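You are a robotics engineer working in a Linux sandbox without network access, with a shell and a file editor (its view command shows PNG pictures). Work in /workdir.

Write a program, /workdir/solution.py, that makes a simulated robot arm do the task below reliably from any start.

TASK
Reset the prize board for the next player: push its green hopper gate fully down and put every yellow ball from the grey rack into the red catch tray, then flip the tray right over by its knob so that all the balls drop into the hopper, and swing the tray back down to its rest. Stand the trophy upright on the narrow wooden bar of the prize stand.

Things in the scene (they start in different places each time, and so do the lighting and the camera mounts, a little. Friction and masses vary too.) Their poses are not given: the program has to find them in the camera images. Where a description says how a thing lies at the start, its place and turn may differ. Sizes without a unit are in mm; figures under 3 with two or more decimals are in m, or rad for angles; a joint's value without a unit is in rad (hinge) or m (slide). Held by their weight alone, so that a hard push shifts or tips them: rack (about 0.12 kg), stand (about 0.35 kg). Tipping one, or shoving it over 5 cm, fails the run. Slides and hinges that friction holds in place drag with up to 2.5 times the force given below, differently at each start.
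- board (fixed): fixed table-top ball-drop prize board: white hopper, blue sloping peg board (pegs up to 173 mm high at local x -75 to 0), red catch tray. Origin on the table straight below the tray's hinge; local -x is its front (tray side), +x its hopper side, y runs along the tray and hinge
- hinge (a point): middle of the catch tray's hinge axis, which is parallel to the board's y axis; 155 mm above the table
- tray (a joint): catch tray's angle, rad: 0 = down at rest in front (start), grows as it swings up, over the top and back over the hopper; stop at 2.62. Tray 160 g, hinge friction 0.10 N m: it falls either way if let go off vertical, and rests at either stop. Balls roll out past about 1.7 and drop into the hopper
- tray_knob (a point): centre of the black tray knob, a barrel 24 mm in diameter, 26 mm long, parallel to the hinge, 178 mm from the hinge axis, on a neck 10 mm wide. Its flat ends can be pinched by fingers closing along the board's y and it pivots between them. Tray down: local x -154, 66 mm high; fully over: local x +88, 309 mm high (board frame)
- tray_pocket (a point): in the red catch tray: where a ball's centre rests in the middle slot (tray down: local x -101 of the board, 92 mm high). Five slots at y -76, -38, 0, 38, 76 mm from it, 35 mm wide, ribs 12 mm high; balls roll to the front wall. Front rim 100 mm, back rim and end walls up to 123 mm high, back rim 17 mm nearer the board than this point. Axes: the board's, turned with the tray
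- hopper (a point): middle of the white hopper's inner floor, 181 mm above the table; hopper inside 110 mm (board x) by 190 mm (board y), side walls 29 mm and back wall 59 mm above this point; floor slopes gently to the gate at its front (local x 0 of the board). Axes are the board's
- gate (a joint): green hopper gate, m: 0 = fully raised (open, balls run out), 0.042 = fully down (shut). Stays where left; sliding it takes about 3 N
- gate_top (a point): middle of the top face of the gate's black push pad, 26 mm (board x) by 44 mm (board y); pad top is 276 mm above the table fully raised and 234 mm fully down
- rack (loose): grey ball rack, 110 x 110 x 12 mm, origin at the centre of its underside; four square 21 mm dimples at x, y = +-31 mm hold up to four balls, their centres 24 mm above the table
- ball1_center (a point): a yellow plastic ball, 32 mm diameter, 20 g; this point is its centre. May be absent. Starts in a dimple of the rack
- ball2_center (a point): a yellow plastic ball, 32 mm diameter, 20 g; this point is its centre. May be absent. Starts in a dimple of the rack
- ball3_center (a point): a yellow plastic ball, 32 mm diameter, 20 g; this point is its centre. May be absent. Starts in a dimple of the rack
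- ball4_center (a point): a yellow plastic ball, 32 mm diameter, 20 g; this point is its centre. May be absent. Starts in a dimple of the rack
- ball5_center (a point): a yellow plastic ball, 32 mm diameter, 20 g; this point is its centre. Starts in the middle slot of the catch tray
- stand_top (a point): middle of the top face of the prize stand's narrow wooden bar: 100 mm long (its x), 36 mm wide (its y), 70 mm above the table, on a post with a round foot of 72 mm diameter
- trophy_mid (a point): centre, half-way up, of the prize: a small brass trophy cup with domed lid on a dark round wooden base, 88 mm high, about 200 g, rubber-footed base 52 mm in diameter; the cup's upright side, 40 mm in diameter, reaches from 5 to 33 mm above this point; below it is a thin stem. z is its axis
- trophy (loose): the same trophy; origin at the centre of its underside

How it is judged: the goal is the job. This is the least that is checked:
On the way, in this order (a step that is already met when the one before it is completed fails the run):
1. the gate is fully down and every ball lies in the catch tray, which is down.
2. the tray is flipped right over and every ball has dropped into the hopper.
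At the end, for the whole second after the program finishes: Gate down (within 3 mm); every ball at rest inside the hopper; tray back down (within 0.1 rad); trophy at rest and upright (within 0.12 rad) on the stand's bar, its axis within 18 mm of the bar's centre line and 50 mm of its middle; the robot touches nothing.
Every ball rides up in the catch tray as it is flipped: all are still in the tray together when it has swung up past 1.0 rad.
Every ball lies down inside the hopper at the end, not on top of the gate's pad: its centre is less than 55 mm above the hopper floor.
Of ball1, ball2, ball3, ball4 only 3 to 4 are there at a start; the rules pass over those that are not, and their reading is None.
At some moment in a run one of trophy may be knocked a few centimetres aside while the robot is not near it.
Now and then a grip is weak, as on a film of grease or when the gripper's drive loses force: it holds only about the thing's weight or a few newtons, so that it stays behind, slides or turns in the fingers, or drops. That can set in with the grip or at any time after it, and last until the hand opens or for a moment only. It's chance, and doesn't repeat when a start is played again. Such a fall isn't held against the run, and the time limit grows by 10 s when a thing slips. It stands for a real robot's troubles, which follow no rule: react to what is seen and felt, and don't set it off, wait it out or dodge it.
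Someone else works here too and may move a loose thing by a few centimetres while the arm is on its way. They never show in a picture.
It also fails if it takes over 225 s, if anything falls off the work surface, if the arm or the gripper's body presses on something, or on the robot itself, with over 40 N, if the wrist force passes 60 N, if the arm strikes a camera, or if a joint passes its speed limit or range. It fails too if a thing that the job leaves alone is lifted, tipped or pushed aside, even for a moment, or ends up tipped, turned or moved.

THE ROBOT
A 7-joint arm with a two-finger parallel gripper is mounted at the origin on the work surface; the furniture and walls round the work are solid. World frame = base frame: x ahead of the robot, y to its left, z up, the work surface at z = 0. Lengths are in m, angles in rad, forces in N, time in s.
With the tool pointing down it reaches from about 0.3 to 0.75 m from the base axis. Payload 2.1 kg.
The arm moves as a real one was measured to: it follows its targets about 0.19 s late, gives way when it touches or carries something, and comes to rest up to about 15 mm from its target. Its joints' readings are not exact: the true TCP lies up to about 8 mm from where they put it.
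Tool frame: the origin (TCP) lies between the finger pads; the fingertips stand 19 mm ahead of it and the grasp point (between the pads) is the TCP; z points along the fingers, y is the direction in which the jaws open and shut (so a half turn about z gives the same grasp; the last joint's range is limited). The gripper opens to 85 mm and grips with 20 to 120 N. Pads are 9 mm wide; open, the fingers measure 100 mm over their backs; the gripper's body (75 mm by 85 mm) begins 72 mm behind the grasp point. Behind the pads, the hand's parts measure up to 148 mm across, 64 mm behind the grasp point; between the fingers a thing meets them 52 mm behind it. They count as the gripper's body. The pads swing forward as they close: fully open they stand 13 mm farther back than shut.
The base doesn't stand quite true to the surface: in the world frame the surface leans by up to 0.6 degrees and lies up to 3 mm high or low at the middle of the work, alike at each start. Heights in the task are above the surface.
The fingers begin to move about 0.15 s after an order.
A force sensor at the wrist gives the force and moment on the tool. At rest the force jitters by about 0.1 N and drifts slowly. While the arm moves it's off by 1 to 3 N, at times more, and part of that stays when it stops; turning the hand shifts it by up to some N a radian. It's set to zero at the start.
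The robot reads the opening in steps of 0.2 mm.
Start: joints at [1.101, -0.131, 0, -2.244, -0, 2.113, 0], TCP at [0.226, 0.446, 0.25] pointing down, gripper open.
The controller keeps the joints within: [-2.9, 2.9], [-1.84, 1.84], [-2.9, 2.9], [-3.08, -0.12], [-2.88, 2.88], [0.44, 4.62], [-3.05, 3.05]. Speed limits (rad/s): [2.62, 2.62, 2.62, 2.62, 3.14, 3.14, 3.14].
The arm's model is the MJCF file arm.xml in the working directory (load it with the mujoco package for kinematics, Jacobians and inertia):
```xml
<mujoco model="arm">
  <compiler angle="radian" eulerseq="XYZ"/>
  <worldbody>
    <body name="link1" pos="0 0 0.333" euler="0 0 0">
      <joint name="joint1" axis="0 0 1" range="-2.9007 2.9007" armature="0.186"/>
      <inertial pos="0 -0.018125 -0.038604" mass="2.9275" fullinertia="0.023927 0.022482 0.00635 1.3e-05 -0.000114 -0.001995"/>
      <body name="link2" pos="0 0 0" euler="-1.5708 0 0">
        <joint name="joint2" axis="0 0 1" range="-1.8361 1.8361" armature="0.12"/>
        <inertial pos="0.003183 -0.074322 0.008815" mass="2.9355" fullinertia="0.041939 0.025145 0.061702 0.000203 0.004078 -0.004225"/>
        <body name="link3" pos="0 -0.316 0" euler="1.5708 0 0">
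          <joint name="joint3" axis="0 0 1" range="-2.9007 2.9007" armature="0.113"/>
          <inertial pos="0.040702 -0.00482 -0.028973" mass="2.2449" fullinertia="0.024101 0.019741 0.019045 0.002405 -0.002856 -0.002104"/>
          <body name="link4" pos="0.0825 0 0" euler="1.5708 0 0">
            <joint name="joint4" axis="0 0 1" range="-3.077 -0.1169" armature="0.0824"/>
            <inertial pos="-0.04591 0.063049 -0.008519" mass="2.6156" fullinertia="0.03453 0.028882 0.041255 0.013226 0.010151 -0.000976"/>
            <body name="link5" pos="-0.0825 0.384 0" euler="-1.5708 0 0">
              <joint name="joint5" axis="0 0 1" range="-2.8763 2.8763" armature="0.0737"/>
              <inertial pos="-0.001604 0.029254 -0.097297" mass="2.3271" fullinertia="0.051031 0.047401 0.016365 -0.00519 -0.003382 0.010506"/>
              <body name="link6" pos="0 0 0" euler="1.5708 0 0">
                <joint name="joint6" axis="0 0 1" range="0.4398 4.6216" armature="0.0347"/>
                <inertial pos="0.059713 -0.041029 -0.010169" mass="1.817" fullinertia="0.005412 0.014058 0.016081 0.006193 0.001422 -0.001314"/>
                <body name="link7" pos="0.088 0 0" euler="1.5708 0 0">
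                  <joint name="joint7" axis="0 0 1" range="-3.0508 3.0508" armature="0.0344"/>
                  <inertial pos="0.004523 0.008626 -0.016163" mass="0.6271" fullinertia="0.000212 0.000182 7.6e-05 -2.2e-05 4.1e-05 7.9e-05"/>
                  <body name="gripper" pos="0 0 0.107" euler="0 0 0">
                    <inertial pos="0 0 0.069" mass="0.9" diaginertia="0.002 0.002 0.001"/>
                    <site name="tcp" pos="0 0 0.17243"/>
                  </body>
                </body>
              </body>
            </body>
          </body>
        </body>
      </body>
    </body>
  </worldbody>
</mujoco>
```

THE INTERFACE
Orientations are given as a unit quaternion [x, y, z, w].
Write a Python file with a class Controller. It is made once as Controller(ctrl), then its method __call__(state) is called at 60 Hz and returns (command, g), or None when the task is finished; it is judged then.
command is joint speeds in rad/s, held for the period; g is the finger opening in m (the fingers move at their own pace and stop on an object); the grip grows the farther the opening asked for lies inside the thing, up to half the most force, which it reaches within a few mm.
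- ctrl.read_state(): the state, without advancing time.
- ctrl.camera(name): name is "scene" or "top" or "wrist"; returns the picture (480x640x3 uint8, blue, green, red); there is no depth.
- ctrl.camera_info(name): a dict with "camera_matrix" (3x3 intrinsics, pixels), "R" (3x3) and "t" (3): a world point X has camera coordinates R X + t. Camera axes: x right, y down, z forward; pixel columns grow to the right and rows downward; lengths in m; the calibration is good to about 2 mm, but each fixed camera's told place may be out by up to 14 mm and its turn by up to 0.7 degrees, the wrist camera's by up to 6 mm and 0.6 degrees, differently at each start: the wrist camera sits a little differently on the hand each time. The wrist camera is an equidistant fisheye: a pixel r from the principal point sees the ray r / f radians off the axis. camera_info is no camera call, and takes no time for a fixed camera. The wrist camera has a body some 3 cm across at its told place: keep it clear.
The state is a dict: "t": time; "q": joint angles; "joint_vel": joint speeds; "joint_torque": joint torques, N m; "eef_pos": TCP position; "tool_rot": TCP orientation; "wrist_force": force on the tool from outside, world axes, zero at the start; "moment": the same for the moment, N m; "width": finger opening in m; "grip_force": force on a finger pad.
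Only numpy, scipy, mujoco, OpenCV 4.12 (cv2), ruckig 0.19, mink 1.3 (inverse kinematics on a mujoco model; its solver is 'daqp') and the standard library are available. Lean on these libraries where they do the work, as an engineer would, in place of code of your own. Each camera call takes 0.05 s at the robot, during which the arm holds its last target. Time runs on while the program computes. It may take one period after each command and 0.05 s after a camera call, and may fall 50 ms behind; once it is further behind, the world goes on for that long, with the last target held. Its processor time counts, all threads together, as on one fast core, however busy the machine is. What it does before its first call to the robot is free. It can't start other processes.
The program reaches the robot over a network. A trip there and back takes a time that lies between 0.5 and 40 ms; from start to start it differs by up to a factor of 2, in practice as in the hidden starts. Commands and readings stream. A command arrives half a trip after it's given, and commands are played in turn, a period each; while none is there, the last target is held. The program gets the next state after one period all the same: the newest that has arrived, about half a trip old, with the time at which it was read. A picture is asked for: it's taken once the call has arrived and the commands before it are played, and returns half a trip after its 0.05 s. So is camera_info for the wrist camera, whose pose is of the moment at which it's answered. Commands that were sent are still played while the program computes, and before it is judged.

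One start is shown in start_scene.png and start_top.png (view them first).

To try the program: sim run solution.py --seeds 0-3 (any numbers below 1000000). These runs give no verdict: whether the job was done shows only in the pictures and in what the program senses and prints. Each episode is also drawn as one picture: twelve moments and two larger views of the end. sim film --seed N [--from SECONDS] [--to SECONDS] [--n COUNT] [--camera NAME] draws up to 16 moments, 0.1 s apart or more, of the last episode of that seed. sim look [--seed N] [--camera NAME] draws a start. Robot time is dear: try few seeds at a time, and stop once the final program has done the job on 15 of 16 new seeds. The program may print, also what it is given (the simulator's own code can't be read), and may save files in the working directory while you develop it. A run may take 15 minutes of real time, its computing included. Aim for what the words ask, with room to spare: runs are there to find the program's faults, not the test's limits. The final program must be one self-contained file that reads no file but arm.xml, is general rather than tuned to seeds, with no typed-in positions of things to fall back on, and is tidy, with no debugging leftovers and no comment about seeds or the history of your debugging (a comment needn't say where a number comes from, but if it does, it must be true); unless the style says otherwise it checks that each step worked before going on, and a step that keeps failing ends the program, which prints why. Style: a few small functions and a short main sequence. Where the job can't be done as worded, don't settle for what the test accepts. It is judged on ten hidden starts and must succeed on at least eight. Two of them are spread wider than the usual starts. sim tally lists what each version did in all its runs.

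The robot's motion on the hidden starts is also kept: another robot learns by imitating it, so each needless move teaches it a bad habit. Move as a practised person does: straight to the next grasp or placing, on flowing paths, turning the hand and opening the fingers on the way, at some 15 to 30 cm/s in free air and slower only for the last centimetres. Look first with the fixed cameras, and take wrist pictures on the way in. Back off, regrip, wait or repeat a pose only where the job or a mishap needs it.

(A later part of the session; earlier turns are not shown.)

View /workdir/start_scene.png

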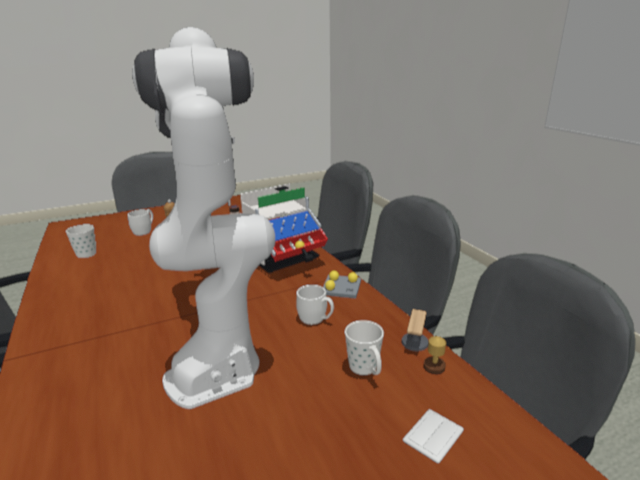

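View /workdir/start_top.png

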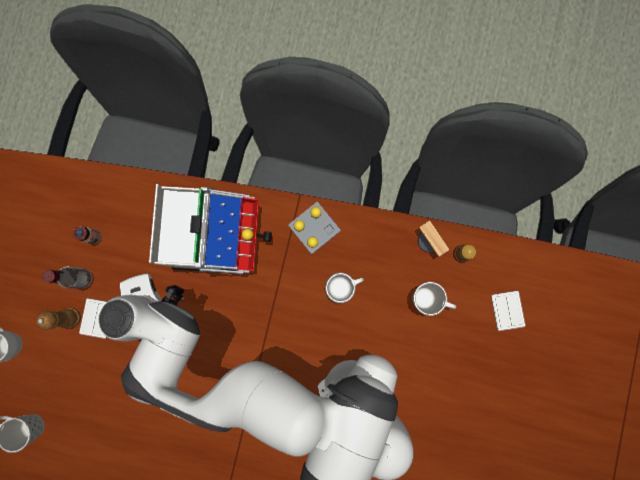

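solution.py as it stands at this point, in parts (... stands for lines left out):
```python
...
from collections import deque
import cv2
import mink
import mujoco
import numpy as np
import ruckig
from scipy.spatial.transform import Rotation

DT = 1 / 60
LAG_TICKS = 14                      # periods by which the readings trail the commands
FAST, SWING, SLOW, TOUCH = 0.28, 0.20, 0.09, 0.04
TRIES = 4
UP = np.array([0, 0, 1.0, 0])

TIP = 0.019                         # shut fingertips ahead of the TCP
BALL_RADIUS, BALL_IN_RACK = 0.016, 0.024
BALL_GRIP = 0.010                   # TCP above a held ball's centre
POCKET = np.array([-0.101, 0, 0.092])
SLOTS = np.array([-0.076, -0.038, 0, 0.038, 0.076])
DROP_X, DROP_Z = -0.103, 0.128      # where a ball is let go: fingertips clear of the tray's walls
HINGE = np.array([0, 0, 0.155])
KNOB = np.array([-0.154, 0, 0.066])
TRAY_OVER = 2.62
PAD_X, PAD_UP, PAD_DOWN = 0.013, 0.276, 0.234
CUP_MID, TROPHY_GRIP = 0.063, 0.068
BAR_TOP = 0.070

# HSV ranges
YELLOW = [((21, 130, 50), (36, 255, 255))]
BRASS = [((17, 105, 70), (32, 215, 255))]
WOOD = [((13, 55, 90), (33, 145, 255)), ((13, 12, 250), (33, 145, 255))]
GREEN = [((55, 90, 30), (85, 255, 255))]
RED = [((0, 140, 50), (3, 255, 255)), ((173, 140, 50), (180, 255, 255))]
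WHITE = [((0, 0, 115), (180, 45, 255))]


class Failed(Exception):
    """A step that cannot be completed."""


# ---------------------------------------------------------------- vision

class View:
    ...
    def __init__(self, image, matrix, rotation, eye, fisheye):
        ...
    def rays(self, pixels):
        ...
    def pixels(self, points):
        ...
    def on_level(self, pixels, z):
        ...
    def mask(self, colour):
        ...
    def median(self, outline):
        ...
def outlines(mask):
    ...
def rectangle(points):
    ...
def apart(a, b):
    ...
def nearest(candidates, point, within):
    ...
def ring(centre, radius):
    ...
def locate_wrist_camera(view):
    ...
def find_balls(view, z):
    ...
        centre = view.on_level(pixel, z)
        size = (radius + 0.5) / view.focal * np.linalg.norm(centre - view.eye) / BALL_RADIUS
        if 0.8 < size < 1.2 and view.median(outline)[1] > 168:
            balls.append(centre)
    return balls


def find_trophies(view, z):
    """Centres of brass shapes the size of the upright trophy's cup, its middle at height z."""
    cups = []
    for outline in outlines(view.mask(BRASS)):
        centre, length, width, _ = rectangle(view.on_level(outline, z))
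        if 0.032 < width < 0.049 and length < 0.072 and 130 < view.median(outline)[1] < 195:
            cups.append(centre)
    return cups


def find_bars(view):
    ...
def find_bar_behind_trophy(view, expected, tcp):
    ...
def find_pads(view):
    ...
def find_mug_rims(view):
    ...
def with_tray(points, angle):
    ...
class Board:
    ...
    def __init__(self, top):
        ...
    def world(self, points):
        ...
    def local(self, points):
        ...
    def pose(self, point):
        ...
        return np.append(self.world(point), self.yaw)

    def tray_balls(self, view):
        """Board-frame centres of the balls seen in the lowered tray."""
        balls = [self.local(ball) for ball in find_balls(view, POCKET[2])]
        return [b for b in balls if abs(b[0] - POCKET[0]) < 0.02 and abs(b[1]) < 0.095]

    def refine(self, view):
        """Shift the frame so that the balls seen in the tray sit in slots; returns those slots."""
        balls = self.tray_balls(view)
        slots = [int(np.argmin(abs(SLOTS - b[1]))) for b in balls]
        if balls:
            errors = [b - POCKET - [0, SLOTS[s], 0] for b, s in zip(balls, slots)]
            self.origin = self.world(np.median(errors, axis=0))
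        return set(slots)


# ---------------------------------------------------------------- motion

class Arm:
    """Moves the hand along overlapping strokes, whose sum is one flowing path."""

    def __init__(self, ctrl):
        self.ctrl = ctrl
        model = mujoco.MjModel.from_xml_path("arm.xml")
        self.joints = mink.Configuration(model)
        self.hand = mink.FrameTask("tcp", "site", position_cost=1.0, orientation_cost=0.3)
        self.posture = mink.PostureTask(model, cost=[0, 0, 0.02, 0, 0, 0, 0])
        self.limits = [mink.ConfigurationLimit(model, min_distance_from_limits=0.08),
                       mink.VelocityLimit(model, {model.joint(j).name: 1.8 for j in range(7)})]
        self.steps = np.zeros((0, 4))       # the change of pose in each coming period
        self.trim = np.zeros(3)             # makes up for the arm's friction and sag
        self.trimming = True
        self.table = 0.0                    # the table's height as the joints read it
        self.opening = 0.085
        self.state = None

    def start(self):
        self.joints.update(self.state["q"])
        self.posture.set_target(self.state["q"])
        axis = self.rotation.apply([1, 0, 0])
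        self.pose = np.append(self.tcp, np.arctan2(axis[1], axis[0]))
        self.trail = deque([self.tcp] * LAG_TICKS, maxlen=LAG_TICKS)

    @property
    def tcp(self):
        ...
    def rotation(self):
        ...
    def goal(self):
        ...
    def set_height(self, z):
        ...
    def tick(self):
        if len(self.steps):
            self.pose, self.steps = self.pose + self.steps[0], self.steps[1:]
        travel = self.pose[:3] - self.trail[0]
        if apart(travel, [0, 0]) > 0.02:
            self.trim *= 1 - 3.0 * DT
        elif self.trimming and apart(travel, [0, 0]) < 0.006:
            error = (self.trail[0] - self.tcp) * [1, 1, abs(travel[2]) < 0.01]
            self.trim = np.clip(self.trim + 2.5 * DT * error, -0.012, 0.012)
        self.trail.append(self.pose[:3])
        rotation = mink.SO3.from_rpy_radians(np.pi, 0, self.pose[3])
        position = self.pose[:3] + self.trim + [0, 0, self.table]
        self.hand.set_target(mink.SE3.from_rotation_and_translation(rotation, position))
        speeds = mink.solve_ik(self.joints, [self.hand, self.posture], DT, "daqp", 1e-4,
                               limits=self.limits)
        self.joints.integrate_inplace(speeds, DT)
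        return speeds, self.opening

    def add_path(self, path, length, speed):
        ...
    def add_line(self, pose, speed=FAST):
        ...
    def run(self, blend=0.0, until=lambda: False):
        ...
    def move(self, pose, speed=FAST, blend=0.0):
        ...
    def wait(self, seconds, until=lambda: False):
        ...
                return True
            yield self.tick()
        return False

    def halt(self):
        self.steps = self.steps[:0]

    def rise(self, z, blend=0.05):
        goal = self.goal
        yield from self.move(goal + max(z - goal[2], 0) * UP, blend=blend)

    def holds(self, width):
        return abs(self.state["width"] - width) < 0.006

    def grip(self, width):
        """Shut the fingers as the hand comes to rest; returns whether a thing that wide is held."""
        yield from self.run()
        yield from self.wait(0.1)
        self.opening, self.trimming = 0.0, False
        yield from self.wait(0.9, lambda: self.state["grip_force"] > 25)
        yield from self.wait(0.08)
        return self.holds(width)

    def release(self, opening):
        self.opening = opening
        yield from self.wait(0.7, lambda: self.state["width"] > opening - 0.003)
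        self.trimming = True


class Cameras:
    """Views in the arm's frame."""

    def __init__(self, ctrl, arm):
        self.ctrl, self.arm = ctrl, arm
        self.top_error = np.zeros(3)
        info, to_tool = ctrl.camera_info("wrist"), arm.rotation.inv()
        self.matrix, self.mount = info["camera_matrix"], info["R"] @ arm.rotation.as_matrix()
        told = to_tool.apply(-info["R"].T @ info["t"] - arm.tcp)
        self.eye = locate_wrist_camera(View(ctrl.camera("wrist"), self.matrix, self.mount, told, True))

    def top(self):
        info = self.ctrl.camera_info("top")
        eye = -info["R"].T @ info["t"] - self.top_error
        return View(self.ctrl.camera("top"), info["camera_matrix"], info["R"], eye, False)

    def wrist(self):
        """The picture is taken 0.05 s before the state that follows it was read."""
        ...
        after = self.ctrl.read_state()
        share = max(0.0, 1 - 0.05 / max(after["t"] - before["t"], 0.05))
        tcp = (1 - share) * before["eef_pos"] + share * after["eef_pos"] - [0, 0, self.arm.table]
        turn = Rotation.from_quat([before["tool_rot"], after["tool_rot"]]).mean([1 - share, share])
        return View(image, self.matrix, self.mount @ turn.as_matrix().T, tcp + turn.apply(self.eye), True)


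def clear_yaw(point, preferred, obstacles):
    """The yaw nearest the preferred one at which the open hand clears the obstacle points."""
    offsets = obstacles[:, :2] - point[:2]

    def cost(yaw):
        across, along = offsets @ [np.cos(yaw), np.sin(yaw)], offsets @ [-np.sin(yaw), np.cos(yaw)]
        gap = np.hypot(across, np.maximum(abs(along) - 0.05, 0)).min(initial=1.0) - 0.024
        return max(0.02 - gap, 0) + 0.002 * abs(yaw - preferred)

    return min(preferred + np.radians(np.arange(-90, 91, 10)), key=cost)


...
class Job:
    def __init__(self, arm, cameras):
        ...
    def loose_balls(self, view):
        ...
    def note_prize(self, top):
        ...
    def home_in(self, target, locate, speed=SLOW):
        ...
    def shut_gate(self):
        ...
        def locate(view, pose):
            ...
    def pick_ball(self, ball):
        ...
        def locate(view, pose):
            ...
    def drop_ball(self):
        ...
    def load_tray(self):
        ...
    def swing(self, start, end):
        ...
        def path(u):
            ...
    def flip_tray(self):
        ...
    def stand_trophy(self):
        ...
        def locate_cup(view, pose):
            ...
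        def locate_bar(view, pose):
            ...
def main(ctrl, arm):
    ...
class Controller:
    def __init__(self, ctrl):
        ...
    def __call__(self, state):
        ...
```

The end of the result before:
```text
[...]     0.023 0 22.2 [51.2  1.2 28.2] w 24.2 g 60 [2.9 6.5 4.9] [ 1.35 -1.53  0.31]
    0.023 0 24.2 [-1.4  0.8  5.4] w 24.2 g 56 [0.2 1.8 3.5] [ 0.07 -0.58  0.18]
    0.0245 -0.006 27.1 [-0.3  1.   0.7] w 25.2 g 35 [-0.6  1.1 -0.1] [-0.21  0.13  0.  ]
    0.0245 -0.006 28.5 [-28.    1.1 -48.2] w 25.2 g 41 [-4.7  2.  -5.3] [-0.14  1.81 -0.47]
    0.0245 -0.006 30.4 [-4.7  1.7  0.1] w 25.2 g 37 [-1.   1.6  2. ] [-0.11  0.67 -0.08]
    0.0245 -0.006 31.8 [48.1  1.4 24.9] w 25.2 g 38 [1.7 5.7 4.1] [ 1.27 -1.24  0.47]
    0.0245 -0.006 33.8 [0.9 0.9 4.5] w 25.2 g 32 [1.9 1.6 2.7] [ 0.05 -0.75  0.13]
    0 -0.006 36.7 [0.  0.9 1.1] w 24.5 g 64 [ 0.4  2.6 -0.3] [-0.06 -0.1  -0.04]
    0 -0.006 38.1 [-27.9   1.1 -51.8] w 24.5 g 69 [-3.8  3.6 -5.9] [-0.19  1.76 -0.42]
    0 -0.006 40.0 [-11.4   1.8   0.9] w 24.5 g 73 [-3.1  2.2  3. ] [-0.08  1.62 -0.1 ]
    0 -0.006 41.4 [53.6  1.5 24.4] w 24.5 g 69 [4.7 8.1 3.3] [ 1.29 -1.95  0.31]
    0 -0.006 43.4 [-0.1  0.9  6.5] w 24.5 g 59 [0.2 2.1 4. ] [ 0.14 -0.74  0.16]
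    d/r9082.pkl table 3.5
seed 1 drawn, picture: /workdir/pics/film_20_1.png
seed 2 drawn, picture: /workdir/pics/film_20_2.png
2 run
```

```bash
cd /workdir; python - <<'E'
from solution import *
import pickle
R=[]
for f in ('5993','9082'):
    L,P=pickle.load(open('d/r%s.pkl'%f,'rb'));T=[cv2.resize(cv2.LUT(p['im'][260:360,225:325],np.uint8(255*(np.arange(256)/255)**.5)),None,fx=1.8,fy=1.8) for p in P[-20:]]
    R+=[np.hstack(T[:10]),np.hstack(T[10:])]
cv2.imwrite('pics/a.png',np.vstack(R))
E
```

View /workdir/pics/a.png

View /workdir/pics/film_20_1.png

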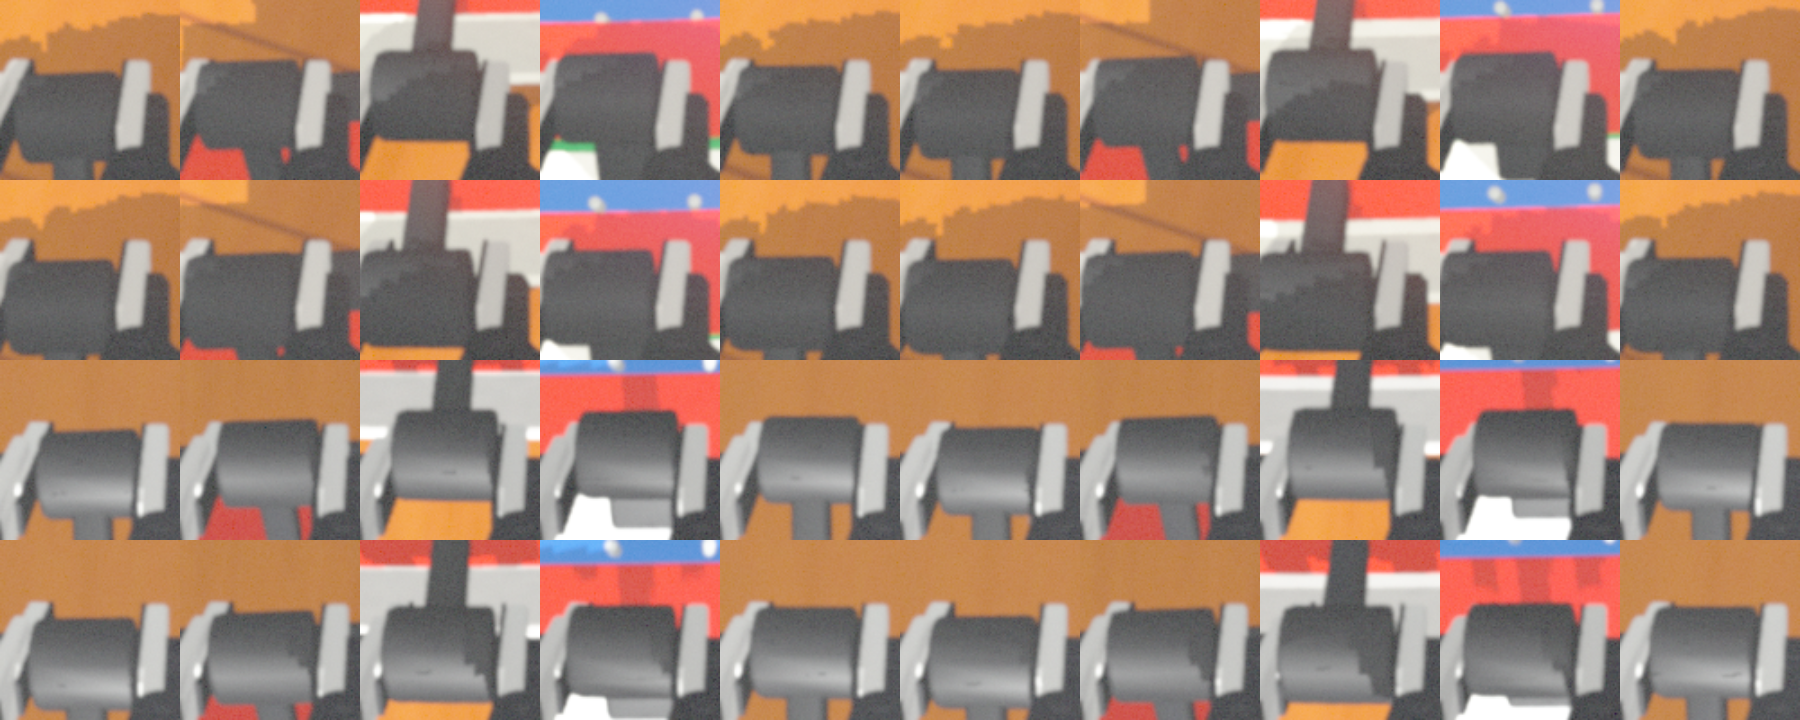

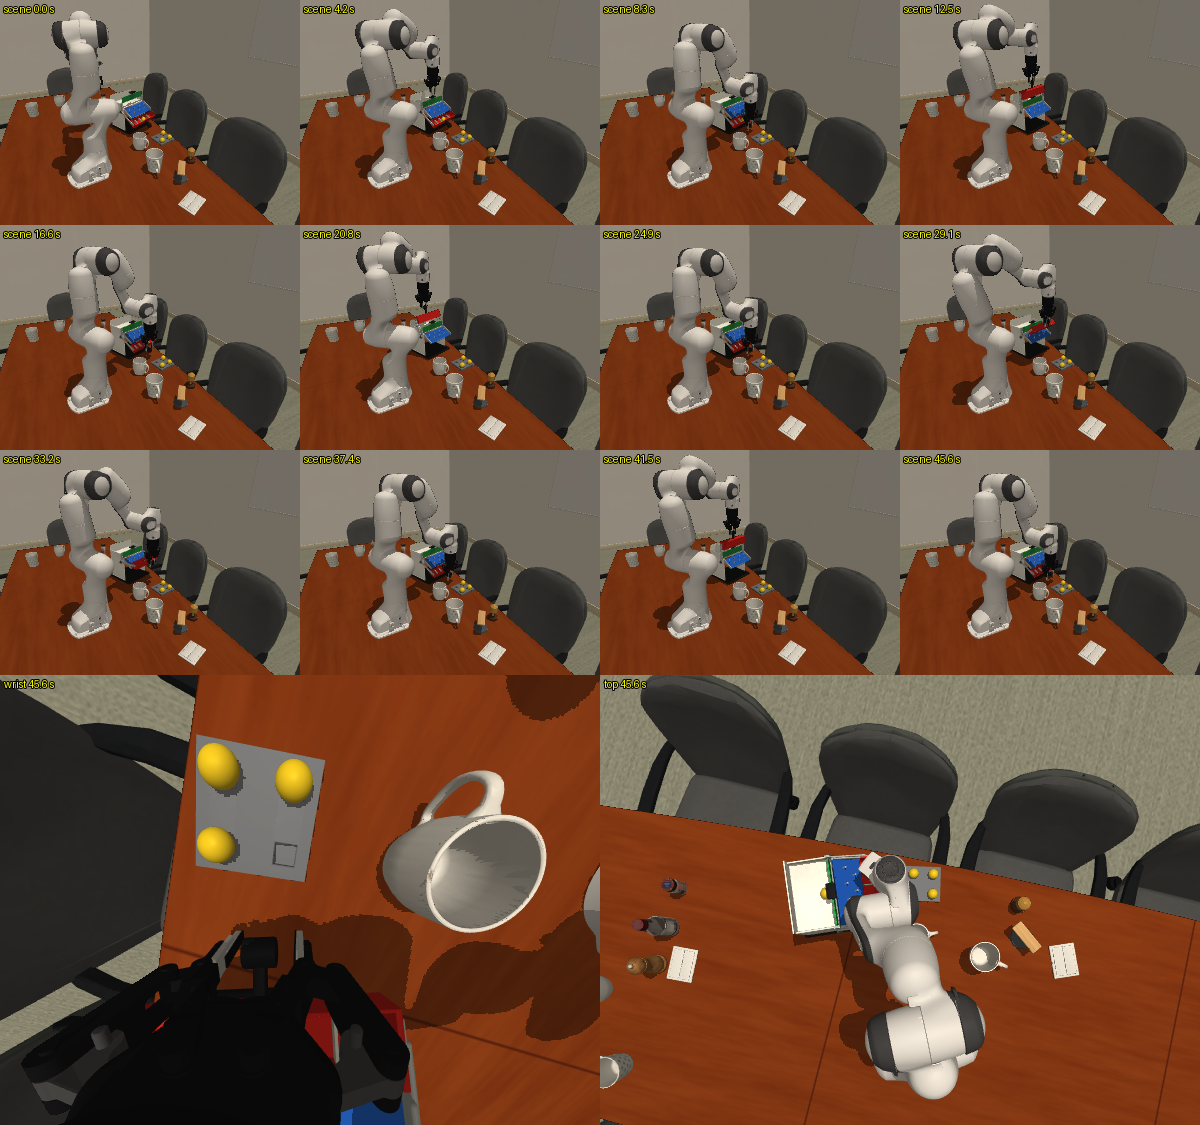

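```bash
cd /workdir; python - <<'E'
s=open('solution.py').read()
def rep(a,b):
    global s
    assert s.count(a)==1,a
    s=s.replace(a,b)
rep('''TRAY_OVER = 2.62
''','''KNOB_LENGTH, KNOB_PINCH = 0.026, 0.0244      # a light pinch lets the knob pivot without creeping
KNOB_GRIP = np.array([0, 0, -0.005])         # TCP from the knob's centre
TRAY_SECTION = [(-0.127, 0.098), (-0.081, 0.124), (-0.063, 0.092), (-0.108, 0.066)]
TRAY_OVER, OVERSWING = 2.62, 0.035
''')
rep('''WHITE = [((0, 0, 115), (180, 45, 255))]
''','''WHITE = [((0, 0, 115), (180, 45, 255))]
GREY = [((0, 0, 0), (180, 90, 255))]
DARK = [((0, 0, 0), (180, 255, 60))]
''')
rep('''def find_trophies(''','''def ball_height(view, ball):
    """The height of a ball's centre: in the rack if grey surrounds it, else on the table."""
    u, v = np.int32(view.pixels(ring(ball, 1.35 * BALL_RADIUS))).T
    grey = view.mask(GREY)[np.clip(v, 0, 479), np.clip(u, 0, 639)]
    return BALL_IN_RACK if grey.mean() > 0.55 * 255 else BALL_RADIUS + 0.002


def find_trophies(''')
rep('''        return set(slots)
''','''        return set(slots)

    def tray_angle(self, view):
        """The angle at which the tray's outline best covers the red in a wrist view."""
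        red, hidden = view.mask(RED), view.mask(DARK + YELLOW)
        red, other = red[::2, ::2], ~(red | hidden)[::2, ::2]
        box = np.array([[x, y, z] for x, z in TRAY_SECTION for y in (-0.097, 0, 0.097)])

        def score(angle):
            hull = cv2.convexHull(np.int32(view.pixels(self.world(with_tray(box, angle))) * 8))
            shape = cv2.fillConvexPoly(np.zeros_like(red), hull, 255, shift=4)
            return cv2.countNonZero(shape & red) - 0.5 * cv2.countNonZero(shape & other)

        rough = max(np.linspace(0, TRAY_OVER, 27), key=score)
        return max(np.clip(rough + np.linspace(-0.08, 0.08, 17), 0, TRAY_OVER), key=score)

    def hopper_balls(self, view):
        """How many balls a view from above shows in the hopper."""
        pixels = cv2.findNonZero(view.mask(YELLOW))
        return pixels

    def ball_on_pad(self, view):
        pad = self.world([PAD_X, 0, PAD_DOWN + BALL_RADIUS])
        return nearest(find_balls(view, pad[2]), pad, 0.02) is not None

    def outline(self):
        """Points round the board's footprint."""
        corners = np.array([[-0.125, -0.11, 0], [-0.125, 0.11, 0], [0.125, 0.11, 0], [0.125, -0.11, 0]])
        return self.world(np.linspace(corners, np.roll(corners, 1, axis=0), 20).reshape(-1, 3))
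''')
rep('''        self.trail = deque([self.tcp] * LAG_TICKS, maxlen=LAG_TICKS)
''','''        self.trail = deque([self.tcp] * LAG_TICKS, maxlen=LAG_TICKS)
        self.heights = deque([self.tcp[2]] * 6, maxlen=6)
''')
rep('''        self.trail.append(self.pose[:3])
''','''        self.trail.append(self.pose[:3])
        self.heights.append(self.tcp[2])
        if np.linalg.norm(self.state["wrist_force"]) > 45:
            raise Failed("the hand has run into something")
''')
a=s.index('    def rise(');b=s.index('class Cameras')
s=s[:a]+'''    def rise(self, z, blend=0.05):
        goal = self.goal
        if goal[2] < z:
            yield from self.move(goal + (z - goal[2]) * UP, blend=blend)

    def press(self, depth, speed, force):
        """Go on down until the hand is stopped with that force; returns whether it was."""
        rest = self.state["wrist_force"][2]
        self.trimming = False
        self.add_line(self.goal - depth * UP, speed)
        stopped = yield from self.run(
            until=lambda: self.state["wrist_force"][2] - rest > force and np.ptp(self.heights) < 0.0008)
        self.halt()
        return stopped

    def holds(self, width):
        return abs(self.state["width"] - width) < 0.007 and self.opening < width

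    def grip(self, width, opening=0.0):
        """Shut the fingers as the hand comes to rest; returns whether a thing that wide is held."""
        yield from self.run()
        yield from self.wait(0.1)
        self.opening, self.trimming = opening, False
        yield from self.wait(0.6, lambda: self.state["grip_force"] > 18)
        yield from self.wait(0.08)
        self.trimming = True
        return self.holds(width)

    def release(self, opening):
        self.opening = opening
        yield from self.wait(0.7, lambda: self.state["width"] > opening - 0.003)
        self.trimming = True


'''+s[b:]
a=s.index('def clear_yaw(');b=s.index('class Controller')
s=s[:a]+'''def within_wrist_range(yaw, point):
    return abs(yaw - np.arctan2(point[1], point[0])) < 2.75


def clear_yaw(point, preferred, obstacles, half_span):
    """The yaw nearest the preferred one at which the open hand clears the obstacle points."""
    offsets, thickness, margin = obstacles[:, :2] - point[:2], 0.024, 0.015

    def cost(yaw):
        across, along = offsets @ [np.cos(yaw), np.sin(yaw)], offsets @ [-np.sin(yaw), np.cos(yaw)]
        beyond = np.maximum(abs(along) - half_span + thickness, 0)
        gap = np.hypot(across, beyond).min(initial=1.0) - thickness
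        return max(margin - gap, 0) + 0.003 * abs(yaw - preferred)

    yaws = preferred + np.radians(np.arange(-90, 91, 10))
    return min((yaw for yaw in yaws if within_wrist_range(yaw, point)), key=cost)


# ---------------------------------------------------------------- the job

class Job:
    """The steps. Each returns whether it worked, and if not leaves the hand ready to try again."""

    def __init__(self, arm, cameras):
        self.arm, self.cameras = arm, cameras
        top = cameras.top()
        self.board = Board(top)
        self.loose = self.loose_balls(top)
        self.ball_count = len(self.loose) + 1
        self.filled = {len(SLOTS) // 2}
        self.tray = 0.0
        self.mugs = find_mug_rims(top)
        self.trophy = self.bar = None
        self.note_prize(top)

    def say(self, news):
        print(f"{self.arm.state['t']:.1f} s: {news}")

    def loose_balls(self, view):
        """The balls in a view that lie off the board."""
        balls = []
        for ball in find_balls(view, BALL_IN_RACK):
            x, y, _ = self.board.local(view.on_level(view.pixels(ball), POCKET[2]))
            if not (-0.125 < x < 0.15 and abs(y) < 0.11) and apart(ball, [0, 0]) < 0.78:
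                balls.append(ball)
        return balls

    def note_prize(self, view):
        """Update the trophy's and the bar's places, where the view shows them."""
        cups = [c for c in find_trophies(view, CUP_MID) if apart(c, [0, 0]) < 0.78]
        self.trophy = min(cups, key=lambda c: apart(c, [0, 0]), default=self.trophy)
        self.bar = next(iter(find_bars(view)), self.bar)

    def home_in(self, target, locate):
        """Come down toward a pose, correcting it from wrist pictures on the way.

        locate(view, pose) gives the pose as seen, or None. Returns the pose, with the last
        centimetres still under way, or None if the thing cannot be found.
        """
        arm = self.arm
        for _ in range(TRIES):
            far = locate(self.cameras.wrist(), target)
            if far is not None:
                target = far
                yield from arm.move(np.r_[target[:2], arm.goal[2], target[3]], blend=0.04)
            yield from arm.move(target + 0.05 * UP, blend=0.02)
            arm.add_line(target, SLOW)
            yield from arm.run(until=lambda: arm.tcp[2] < target[2] + 0.055)
            near = locate(self.cameras.wrist(), target)
            if near is not None and apart(near, target) < 0.011:
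                arm.add_line(near, SLOW)
                return near
            arm.halt()
            yield from arm.rise(target[2] + 0.065, blend=0.02)
            if near is None and far is None:
                break
        return None

    def shut_gate(self):
        arm, board = self.arm, self.board
        rough = board.origin + self.cameras.top_error

        def locate(view, pose):
            ball = nearest(find_balls(view, POCKET[2]), board.world(POCKET), 0.06)
            if ball is None:
                return None
            board.origin = ball - board.turn.apply(POCKET)
            expected = board.world([PAD_X, 0, PAD_UP])
            pad = nearest(find_pads(view), expected, 0.02)
            return np.append(expected if pad is None else pad, board.yaw) + TIP * UP

        arm.opening, arm.trimming = 0.0, True
        touch = board.pose([PAD_X, 0, PAD_UP + TIP])
        yield from arm.rise(touch[2] + 0.075, blend=0.07)
        yield from arm.move(touch + 0.075 * UP, blend=0.03)
        if (yield from self.home_in(touch, locate)) is None:
            return False
        yield from arm.run(blend=0.012)
        stopped = yield from arm.press(PAD_UP - PAD_DOWN + 0.05, 0.07, 11)
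        if not stopped or abs(arm.tcp[2] - TIP - PAD_DOWN) > 0.012:
            return False
        arm.set_height(PAD_DOWN + TIP)
        self.cameras.top_error = error = rough - board.origin
        self.loose, self.mugs = [ball - error for ball in self.loose], self.mugs - error
        self.say("gate shut")
        yield from arm.rise(PAD_DOWN + TIP + 0.02, blend=0.015)
        yield from arm.move(board.pose([-0.09, 0, 0.245]), blend=0.05)
        return True

    def take_stock(self, x):
        """After a mishap, look down from above board-frame x for the tray and the balls."""
        arm, board = self.arm, self.board
        lookout = board.pose([x, 0, 0.39])
        yield from arm.release(0.05)
        arm.opening = 0.085
        yield from arm.rise(lookout[2], blend=0.06)
        yield from arm.move(lookout)
        yield from arm.wait(0.3)
        view = self.cameras.wrist()
        self.tray = board.tray_angle(view)
        if self.tray < 0.1:
            self.filled = board.slots(view)
        self.loose = self.loose_balls(view) or self.loose_balls(self.cameras.top())
        self.say(f"tray at {self.tray:.2f} rad, slots {sorted(self.filled)} filled, {len(self.loose)} loose")

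    def pick_ball(self):
        arm = self.arm
        self.loose.sort(key=lambda ball: apart(ball, arm.goal))
        ball = self.loose.pop(0)
        others = [self.mugs, self.board.outline()]

        def locate(view, pose):
            balls = self.loose_balls(view)
            ball = nearest(balls, pose, 0.15)
            if ball is None:
                return None
            if len(balls) > len(self.loose):
                self.loose = [other for other in balls if other is not ball]
            ball = view.on_level(view.pixels(ball), ball_height(view, ball))
            return np.append(ball, pose[3]) + BALL_GRIP * UP

        arm.opening, arm.trimming = 0.052, True
        grasp = np.append(ball, clear_yaw(ball, self.board.yaw, np.vstack(others), 0.074))
        yield from arm.move(np.r_[grasp[:2], CARRY_Z, grasp[3]], blend=0.04)
        grasp = yield from self.home_in(grasp + BALL_GRIP * UP, locate)
        if grasp is None:
            return False
        yield from arm.grip(2 * BALL_RADIUS)
        yield from arm.rise(CARRY_Z)
        if not arm.holds(2 * BALL_RADIUS):
            self.say("the ball stayed behind")
            self.loose.append(grasp[:3] - [0, 0, BALL_GRIP])
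            return False
        return True

    def fetch_ball(self):
        arm, board = self.arm, self.board
        before = len(self.filled)
        if not self.loose:
            yield from self.take_stock(-0.12)
        if len(self.filled) > before:
            return True
        if not self.loose or not (yield from self.pick_ball()):
            return False
        slot = min(set(range(len(SLOTS))) - self.filled, key=lambda s: abs(SLOTS[s]))
        drop = board.pose([DROP_X, SLOTS[slot], DROP_Z + BALL_GRIP])
        yield from arm.move(np.r_[drop[:2], CARRY_Z, drop[3]], blend=0.03)
        yield from arm.move(drop, SLOW)
        yield from arm.wait(0.6, lambda: apart(arm.tcp, drop) < 0.006)
        yield from arm.release(0.044)
        yield from arm.wait(0.15)
        view = self.cameras.wrist()
        board.refine(view)
        self.filled |= board.slots(view)
        self.say(f"{len(self.filled)} of {self.ball_count} balls in the tray")
        return len(self.filled) > before

    def swing_tray(self, end):
        """Pinch the knob, unless it is held, and carry it round the hinge to that angle."""
        arm, board, start = self.arm, self.board, self.tray

        def path(u):
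            return np.c_[board.world(with_tray(KNOB, start + u * (end - start))), 0 * u]

        def slipped():
            if arm.state["grip_force"] < 5:
                arm.opening = 0.0
            return not arm.holds(KNOB_LENGTH)

        if not arm.holds(KNOB_LENGTH):
            arm.opening = 0.048
            grasp = board.pose(with_tray(KNOB, start) + KNOB_GRIP)
            yield from arm.move(np.r_[grasp[:2], arm.goal[2], grasp[3]], blend=0.025)
            yield from arm.move(grasp + 0.03 * UP, blend=0.02)
            arm.add_line(grasp, SLOW)
            yield from arm.grip(KNOB_LENGTH, KNOB_PINCH)
        arm.trimming = False
        arm.add_path(path, np.linalg.norm(KNOB - HINGE) * abs(end - start), SWING)
        if (yield from arm.run(until=slipped)) or (yield from arm.wait(0.25, slipped)):
            arm.halt()
            self.say("the knob slipped")
            return False
        self.tray = end
        return True

    def flip_tray(self):
        while self.tray < 0.1 and len(self.filled) < self.ball_count:
            yield from insist(self.fetch_ball, "a ball cannot be brought into the tray")
        if (yield from self.swing_tray(TRAY_OVER + OVERSWING)):
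            yield from self.arm.wait(0.45)
            if self.board.tray_angle(self.cameras.wrist()) > TRAY_OVER - 0.1:
                self.say("tray flipped over")
                return True
        yield from self.take_stock(0.02)
        return False

    def lower_tray(self):
        arm = self.arm
        if (yield from self.swing_tray(-OVERSWING)):
            yield from arm.release(0.048)
            yield from arm.rise(TRAVEL_Z, blend=0.04)
            self.tray = self.board.tray_angle(self.cameras.wrist())
            print("   tray", self.tray)
        else:
            yield from self.take_stock(0.02)
        return self.tray < 0.08

    def pick_trophy(self):
        arm = self.arm

        def locate(view, pose):
            self.bar = next(iter(find_bars(view)), self.bar)
            cup = nearest(find_trophies(view, CUP_MID), pose, 0.12)
            return None if cup is None else np.r_[cup[:2], pose[2:]]

        self.note_prize(self.cameras.top())
        if self.trophy is None or self.bar is None:
            raise Failed("the trophy or the stand is not in the top picture")
        arm.opening = 0.066
        yaw = clear_yaw(self.trophy, self.yaw_across_bar(), self.mugs, 0.058)
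        yield from arm.move(np.r_[self.trophy[:2], TRAVEL_Z, yaw], blend=0.04)
        if (yield from self.home_in(np.r_[self.trophy[:2], TROPHY_GRIP, yaw], locate)) is None:
            return False
        return (yield from arm.grip(CUP_WIDTH))

    def yaw_across_bar(self):
        """A yaw that puts the jaws along the bar, so that its ends show beside the held trophy."""
        yaws = self.bar[3] + np.pi * np.arange(-2.5, 3)
        yaws = [y for y in yaws if within_wrist_range(y, self.bar) and within_wrist_range(y, self.trophy)]
        return min(yaws, key=lambda yaw: abs(yaw - self.arm.goal[3]))

    def place_trophy(self):
        arm = self.arm

        def locate(view, pose):
            bar = find_bar_behind_trophy(view, pose, arm.tcp) if arm.holds(CUP_WIDTH) else None
            return None if bar is None else np.r_[bar[:2], pose[2:]]

        place = np.r_[self.bar[:2], BAR_TOP + TROPHY_GRIP + 0.010, self.yaw_across_bar()]
        yield from arm.rise(place[2] + 0.055)
        if not arm.holds(CUP_WIDTH):
            return False
        yield from arm.move(place + 0.055 * UP, blend=0.015)
        place = yield from self.home_in(place, locate)
        if place is None:
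            if arm.holds(CUP_WIDTH):
                raise Failed("the stand's bar cannot be seen under the trophy")
            return False
        yield from arm.run(blend=0.012)
        yield from arm.press(0.04, TOUCH, 3)
        arm.add_line(np.r_[place[:2], arm.tcp[2], place[3]], TOUCH)
        yield from arm.release(0.066)
        yield from arm.rise(place[2] + 0.05, blend=0)
        return nearest(find_trophies(self.cameras.wrist(), BAR_TOP + CUP_MID), place, 0.015) is not None

    def stand_trophy(self):
        if (yield from self.pick_trophy()) and (yield from self.place_trophy()):
            self.say("trophy on the bar")
            return True
        self.say("the trophy is not on the bar")
        yield from self.arm.release(0.066)
        yield from self.arm.rise(0.26, blend=0)
        self.note_prize(self.cameras.wrist())
        return False


def insist(step, complaint):
    for _ in range(TRIES):
        if (yield from step()):
            return
    raise Failed(complaint)


def main(ctrl, arm):
    arm.start()
    try:
        job = Job(arm, Cameras(ctrl, arm))
        yield from insist(job.shut_gate, "the gate will not go down")
        yield from insist(job.flip_tray, "the tray cannot be flipped over")
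        yield from insist(job.lower_tray, "the tray will not come back to its rest")
        yield from insist(job.stand_trophy, "the trophy cannot be stood on the bar")
        print("done")
    except Failed as reason:
        print(f"stopped at {arm.state['t']:.1f} s: {reason}")


'''+s[b:]
a=s.index('    def refine(');b=s.index('    def tray_angle')
s=s[:a]+'''    def slots(self, view):
        """The slots in which a view shows a ball."""
        return {int(np.argmin(abs(SLOTS - ball[1]))) for ball in self.tray_balls(view)}

    def refine(self, view):
        """Shift the frame so that the balls seen in the tray sit in their slots."""
        errors = [ball - POCKET - [0, SLOTS[np.argmin(abs(SLOTS - ball[1]))], 0]
                  for ball in self.tray_balls(view)]
        if errors:
            self.origin = self.world(np.median(errors, axis=0))

'''+s[b:]
rep('CUP_MID, TROPHY_GRIP = 0.063, 0.068','CUP_MID, CUP_WIDTH, TROPHY_GRIP = 0.063, 0.040, 0.065')
rep('BAR_TOP = 0.070\n','BAR_TOP = 0.070\nCARRY_Z, TRAVEL_Z = 0.152, 0.18     # TCP heights that clear the tray and the mugs\n')
rep('0.28, 0.20, 0.09, 0.04','0.28, 0.20, 0.09, 0.035')
open('solution.py','w').write(s)
E
python - <<'E'
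from solution import *
import pickle,glob,time
for f in ('6055','5993','9082'):
    L,P=pickle.load(open('d/r%s.pkl'%f,'rb'));V=[View(p['im'],*p['a']) for p in P];b=Board(V[1])
    ball=nearest(find_balls(V[3],POCKET[2]),b.world(POCKET),.06);b.origin=ball-b.turn.apply(POCKET)
    print('pad',[b.local(p) for p in find_pads(V[3])],[b.local(p) for p in find_pads(V[2])])
    b.refine(V[6] if f=='6055' else V[4]);t=time.time()
    print(np.round([b.tray_angle(v) for v in V[2:]],2),(time.time()-t)/len(V))
for f in glob.glob('d/g*'):
    d=pickle.load(open(f,'rb'));i=d['top_i'];v=View(d['top'],i['camera_matrix'],i['R'],-i['R'].T@i['t'],False);b=Board(v);B=find_balls(v,.024);m=find_mug_rims(v)
    print(np.round(b.origin,3),round(b.yaw,2),len(B),np.round(find_trophies(v,.063),2).tolist(),len(find_bars(v)),len(m),[round(np.degrees(clear_yaw(x,b.yaw,m,.074)-b.yaw)) for x in B],round(min(apart(m,x).min() for x in B),3))
E
cat solution.py tail.py > dev.py; sim run dev.py --seeds 0-3
```

```text
pad [array([-0.00391065,  0.01126688,  0.276     ])] [array([-1.51559175e-04,  1.08900501e-02,  2.76000000e-01])]
[0.22 0.04 0.   0.02 0.   0.   0.08 0.01 0.03 0.   0.   0.   0.01 0.
 2.57] 0.0033316892736098345
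pad [array([-0.00096547,  0.01032101,  0.276     ])] [array([0.00608202, 0.00912071, 0.276     ])]
[0.46 0.06 0.   0.04 0.93 2.6  1.63 0.05 0.05 0.92 2.55 1.64 0.08 0.08
 0.95 2.57 1.64 0.08 0.08 0.94 2.54 1.66 0.11] 0.0033552169799804686
pad [array([-0.00280585,  0.00737388,  0.276     ])] [array([0.00031195, 0.00975803, 0.276     ])]
[0.17 0.04 0.01 0.07 0.92 2.59 1.67 0.06 0.06 0.93 2.55 1.69 0.07 0.08
 0.94 2.58 1.68 0.09 0.07 0.93 2.53 1.7  0.1 ] 0.003377838134765625
[0.39  0.398 0.   ] 1.42 5 [[0.35, -0.29, 0.06]] 1 525 [0, 0, 0, 0, 0] 0.082
[0.423 0.337 0.   ] 1.43 4 [[0.32, -0.36, 0.06]] 1 665 [0, 0, 0, 0] 0.122
[0.399 0.259 0.   ] 1.7 4 [[0.4, -0.26, 0.06]] 1 705 [0, 0, 40, 0] 0.009
[0.409 0.262 0.   ] 1.6 5 [[0.46, -0.1, 0.06]] 1 546 [0, 20, 0, 0, 0] 0.086
[0.443 0.37  0.   ] 1.66 4 [[0.39, -0.43, 0.06]] 1 624 [0, 0, 0, 0] 0.093
[0.406 0.398 0.   ] 1.43 4 [[0.33, -0.41, 0.06]] 1 712 [0, 10, -20, 40] 0.01
[0.471 0.395 0.   ] 1.5 5 [[0.46, -0.1, 0.06]] 1 658 [0, 0, 0, 0, 0] 0.14
[0.487 0.288 0.   ] 1.65 5 [[0.34, -0.4, 0.06]] 1 623 [0, 0, 0, 0, 0] 0.095
[0.456 0.266 0.   ] 1.5 5 [[0.34, -0.3, 0.06]] 1 433 [0, 0, 0, 0, 0] 0.089
[0.454 0.363 0.   ] 1.46 5 [[0.32, -0.38, 0.06]] 1 569 [-10, 10, 0, 0, 60] 0.008
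[0.443 0.403 0.   ] 1.45 4 [[0.28, -0.34, 0.06]] 1 769 [0, 0, 0, 0] 0.089
[0.394 0.344 0.   ] 1.54 5 [[0.4, -0.4, 0.06]] 1 395 [0, 0, 0, 0, 0] 0.1
seed 0: ran (41.28 s, 0.08 s of it while the program computed)
  peaks (forces smoothed over 0.04 s; joint_speed as a share of its limit): {'wrist_N': 18.59, 'joint_speed': 0.32}
  printed:
       1.3 locate h=76 [12.7  0.  -0. ]
       1.8 locate h=55 [-18.6 -17.2   0. ]
       2.1 locate h=34 [-18.9 -17.2   0. ]
       2.4 locate h=42 [ 0.5 -0.3  0. ]
    4.1 s: gate shut
       5.7 locate h=161 [-1.5  2.9  0. ]
       6.5 locate h=53 [-5.6 -1.1 -0. ]
    9.8 s: 2 of 5 balls in the tray
       10.5 locate h=102 [4.1 0.9 0. ]
       11.4 locate h=53 [-4.9  1.8 -0. ]
    14.8 s: 3 of 5 balls in the tray
       15.8 locate h=108 [ 2.8 -0.4  0. ]
       16.6 locate h=54 [-4.4 -1.8 -0. ]
    19.9 s: 4 of 5 balls in the tray
       20.8 locate h=104 [ 6.8 -1.   0. ]
       21.6 locate h=55 [-5.  -1.5 -0. ]
    25.2 s: 5 of 5 balls in the tray
    30.6 s: tray flipped over
       tray 0.07076923076923078
       36.7 locate h=118 [-1.9 -6.6  0. ]
       37.5 locate h=54 [-5.5  4.5  0. ]
       39.8 locate h=52 None
       39.8 locate h=52 None
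    stopped at 39.8 s: the stand's bar cannot be seen under the trophy
    d/r6055.pkl table 3.1
seed 1: ran (40.36 s, 0.08 s of it while the program computed)
  peaks (forces smoothed over 0.04 s; joint_speed as a share of its limit): {'wrist_N': 21.16, 'joint_speed': 0.41}; upsets: ['trophy knocked at 31.9 s']
  printed:
       1.6 locate h=72 [ 18.4 -30.   -0. ]
       2.3 locate h=55 [-0.1 -7.2  0. ]
    3.7 s: gate shut
       5.2 locate h=169 [-4.2 -1.7  0. ]
       6.1 locate h=55 [-4.6  1.3 -0. ]
    9.4 s: 2 of 4 balls in the tray
       10.3 locate h=105 [ 2.3 -0.7  0. ]
       11.1 locate h=53 [-3.9 -0.6 -0. ]
    14.4 s: 3 of 4 balls in the tray
       15.3 locate h=106 [4.5 3.8 0. ]
       16.1 locate h=53 [-3.8 -2.1 -0. ]
    19.5 s: 4 of 4 balls in the tray
    25.0 s: tray flipped over
       tray 0.08076923076923077
       tray 0.09076923076923078
       tray 0.10076923076923078
       tray 0.09076923076923078
    stopped at 38.9 s: the tray will not come back to its rest
    d/r5993.pkl table 3.7
seed 2: ran (36.52 s, 0.07 s of it while the program computed)
  peaks (forces smoothed over 0.04 s; joint_speed as a share of its limit): {'wrist_N': 18.67, 'joint_speed': 0.3}; upsets: ['trophy was moved 19 mm at 31.4 s']
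  printed:
       1.5 locate h=72 [ 1.4 -3.2 -0. ]
       2.0 locate h=54 [-11.1 -18.3   0. ]
       2.3 locate h=32 [-11.1 -18.3   0. ]
       2.5 locate h=38 [0.5 0.5 0. ]
    4.2 s: gate shut
       5.8 locate h=159 [-1.6  0.1  0. ]
       6.6 locate h=55 [-3.9  1.7 -0. ]
    9.8 s: 2 of 4 balls in the tray
       10.5 locate h=103 [ 4.5 -3.5  0. ]
       11.3 locate h=54 [-4.   0.1 -0. ]
    14.6 s: 3 of 4 balls in the tray
       15.5 locate h=106 [2.2 2.2 0. ]
       16.4 locate h=53 [-3.9 -0.2  0. ]
    19.7 s: 4 of 4 balls in the tray
    25.1 s: tray flipped over
       tray 0.050769230769230775
       31.4 locate h=118 [ 13.3 -14.3   0. ]
       32.3 locate h=53 [-2.5  3.9  0. ]
       35.0 locate h=47 None
       35.0 locate h=47 None
    stopped at 35.0 s: the stand's bar cannot be seen under the trophy
    d/r9082.pkl table 3.5
seed 3: ran (40.72 s, 0.07 s of it while the program computed)
  peaks (forces smoothed over 0.04 s; joint_speed as a share of its limit): {'wrist_N': 22.41, 'joint_speed': 0.49}; upsets: ['trophy was moved 25 mm at 4.9 s', 'trophy knocked at 32.3 s']
  printed:
       1.6 locate h=73 [ 7.1  0.7 -0. ]
       2.2 locate h=53 [ 0.9 -5.   0. ]
    3.5 s: gate shut
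       5.0 locate h=175 [-2.9 -0.3  0. ]
       5.8 locate h=54 [-4.9  0.7 -0. ]
    8.9 s: 2 of 5 balls in the tray
       9.4 locate h=105 [ 4.7 -1.9  0. ]
       10.3 locate h=53 [-3.9 -1.7  0. ]
    13.3 s: 3 of 5 balls in the tray
       14.1 locate h=107 [1.2 4.2 0. ]
       14.9 locate h=54 [-3.  -1.9 -0. ]
    18.1 s: 4 of 5 balls in the tray
       18.9 locate h=103 [ 5.1 -2.1  0. ]
       19.7 locate h=55 [-4.3 -0.5 -0. ]
    23.0 s: 5 of 5 balls in the tray
    28.4 s: tray flipped over
       tray 0.050769230769230775
       33.3 locate h=112 [-37.6  -6.3   0. ]
       34.2 locate h=54 [-3.5  1.6  0. ]
       37.0 locate h=51 [-9.5 -4.7  0. ]
       37.1 locate h=51 [-1.3 -0.2  0. ]
    39.3 s: trophy on the bar
    done
    d/r3436.pkl table 3.6
seed 0 drawn, picture: /workdir/pics/film_24_0.png
seed 1 drawn, picture: /workdir/pics/film_24_1.png
seed 2 drawn, picture: /workdir/pics/film_24_2.png
seed 3 drawn, picture: /workdir/pics/film_24_3.png
4 run
```

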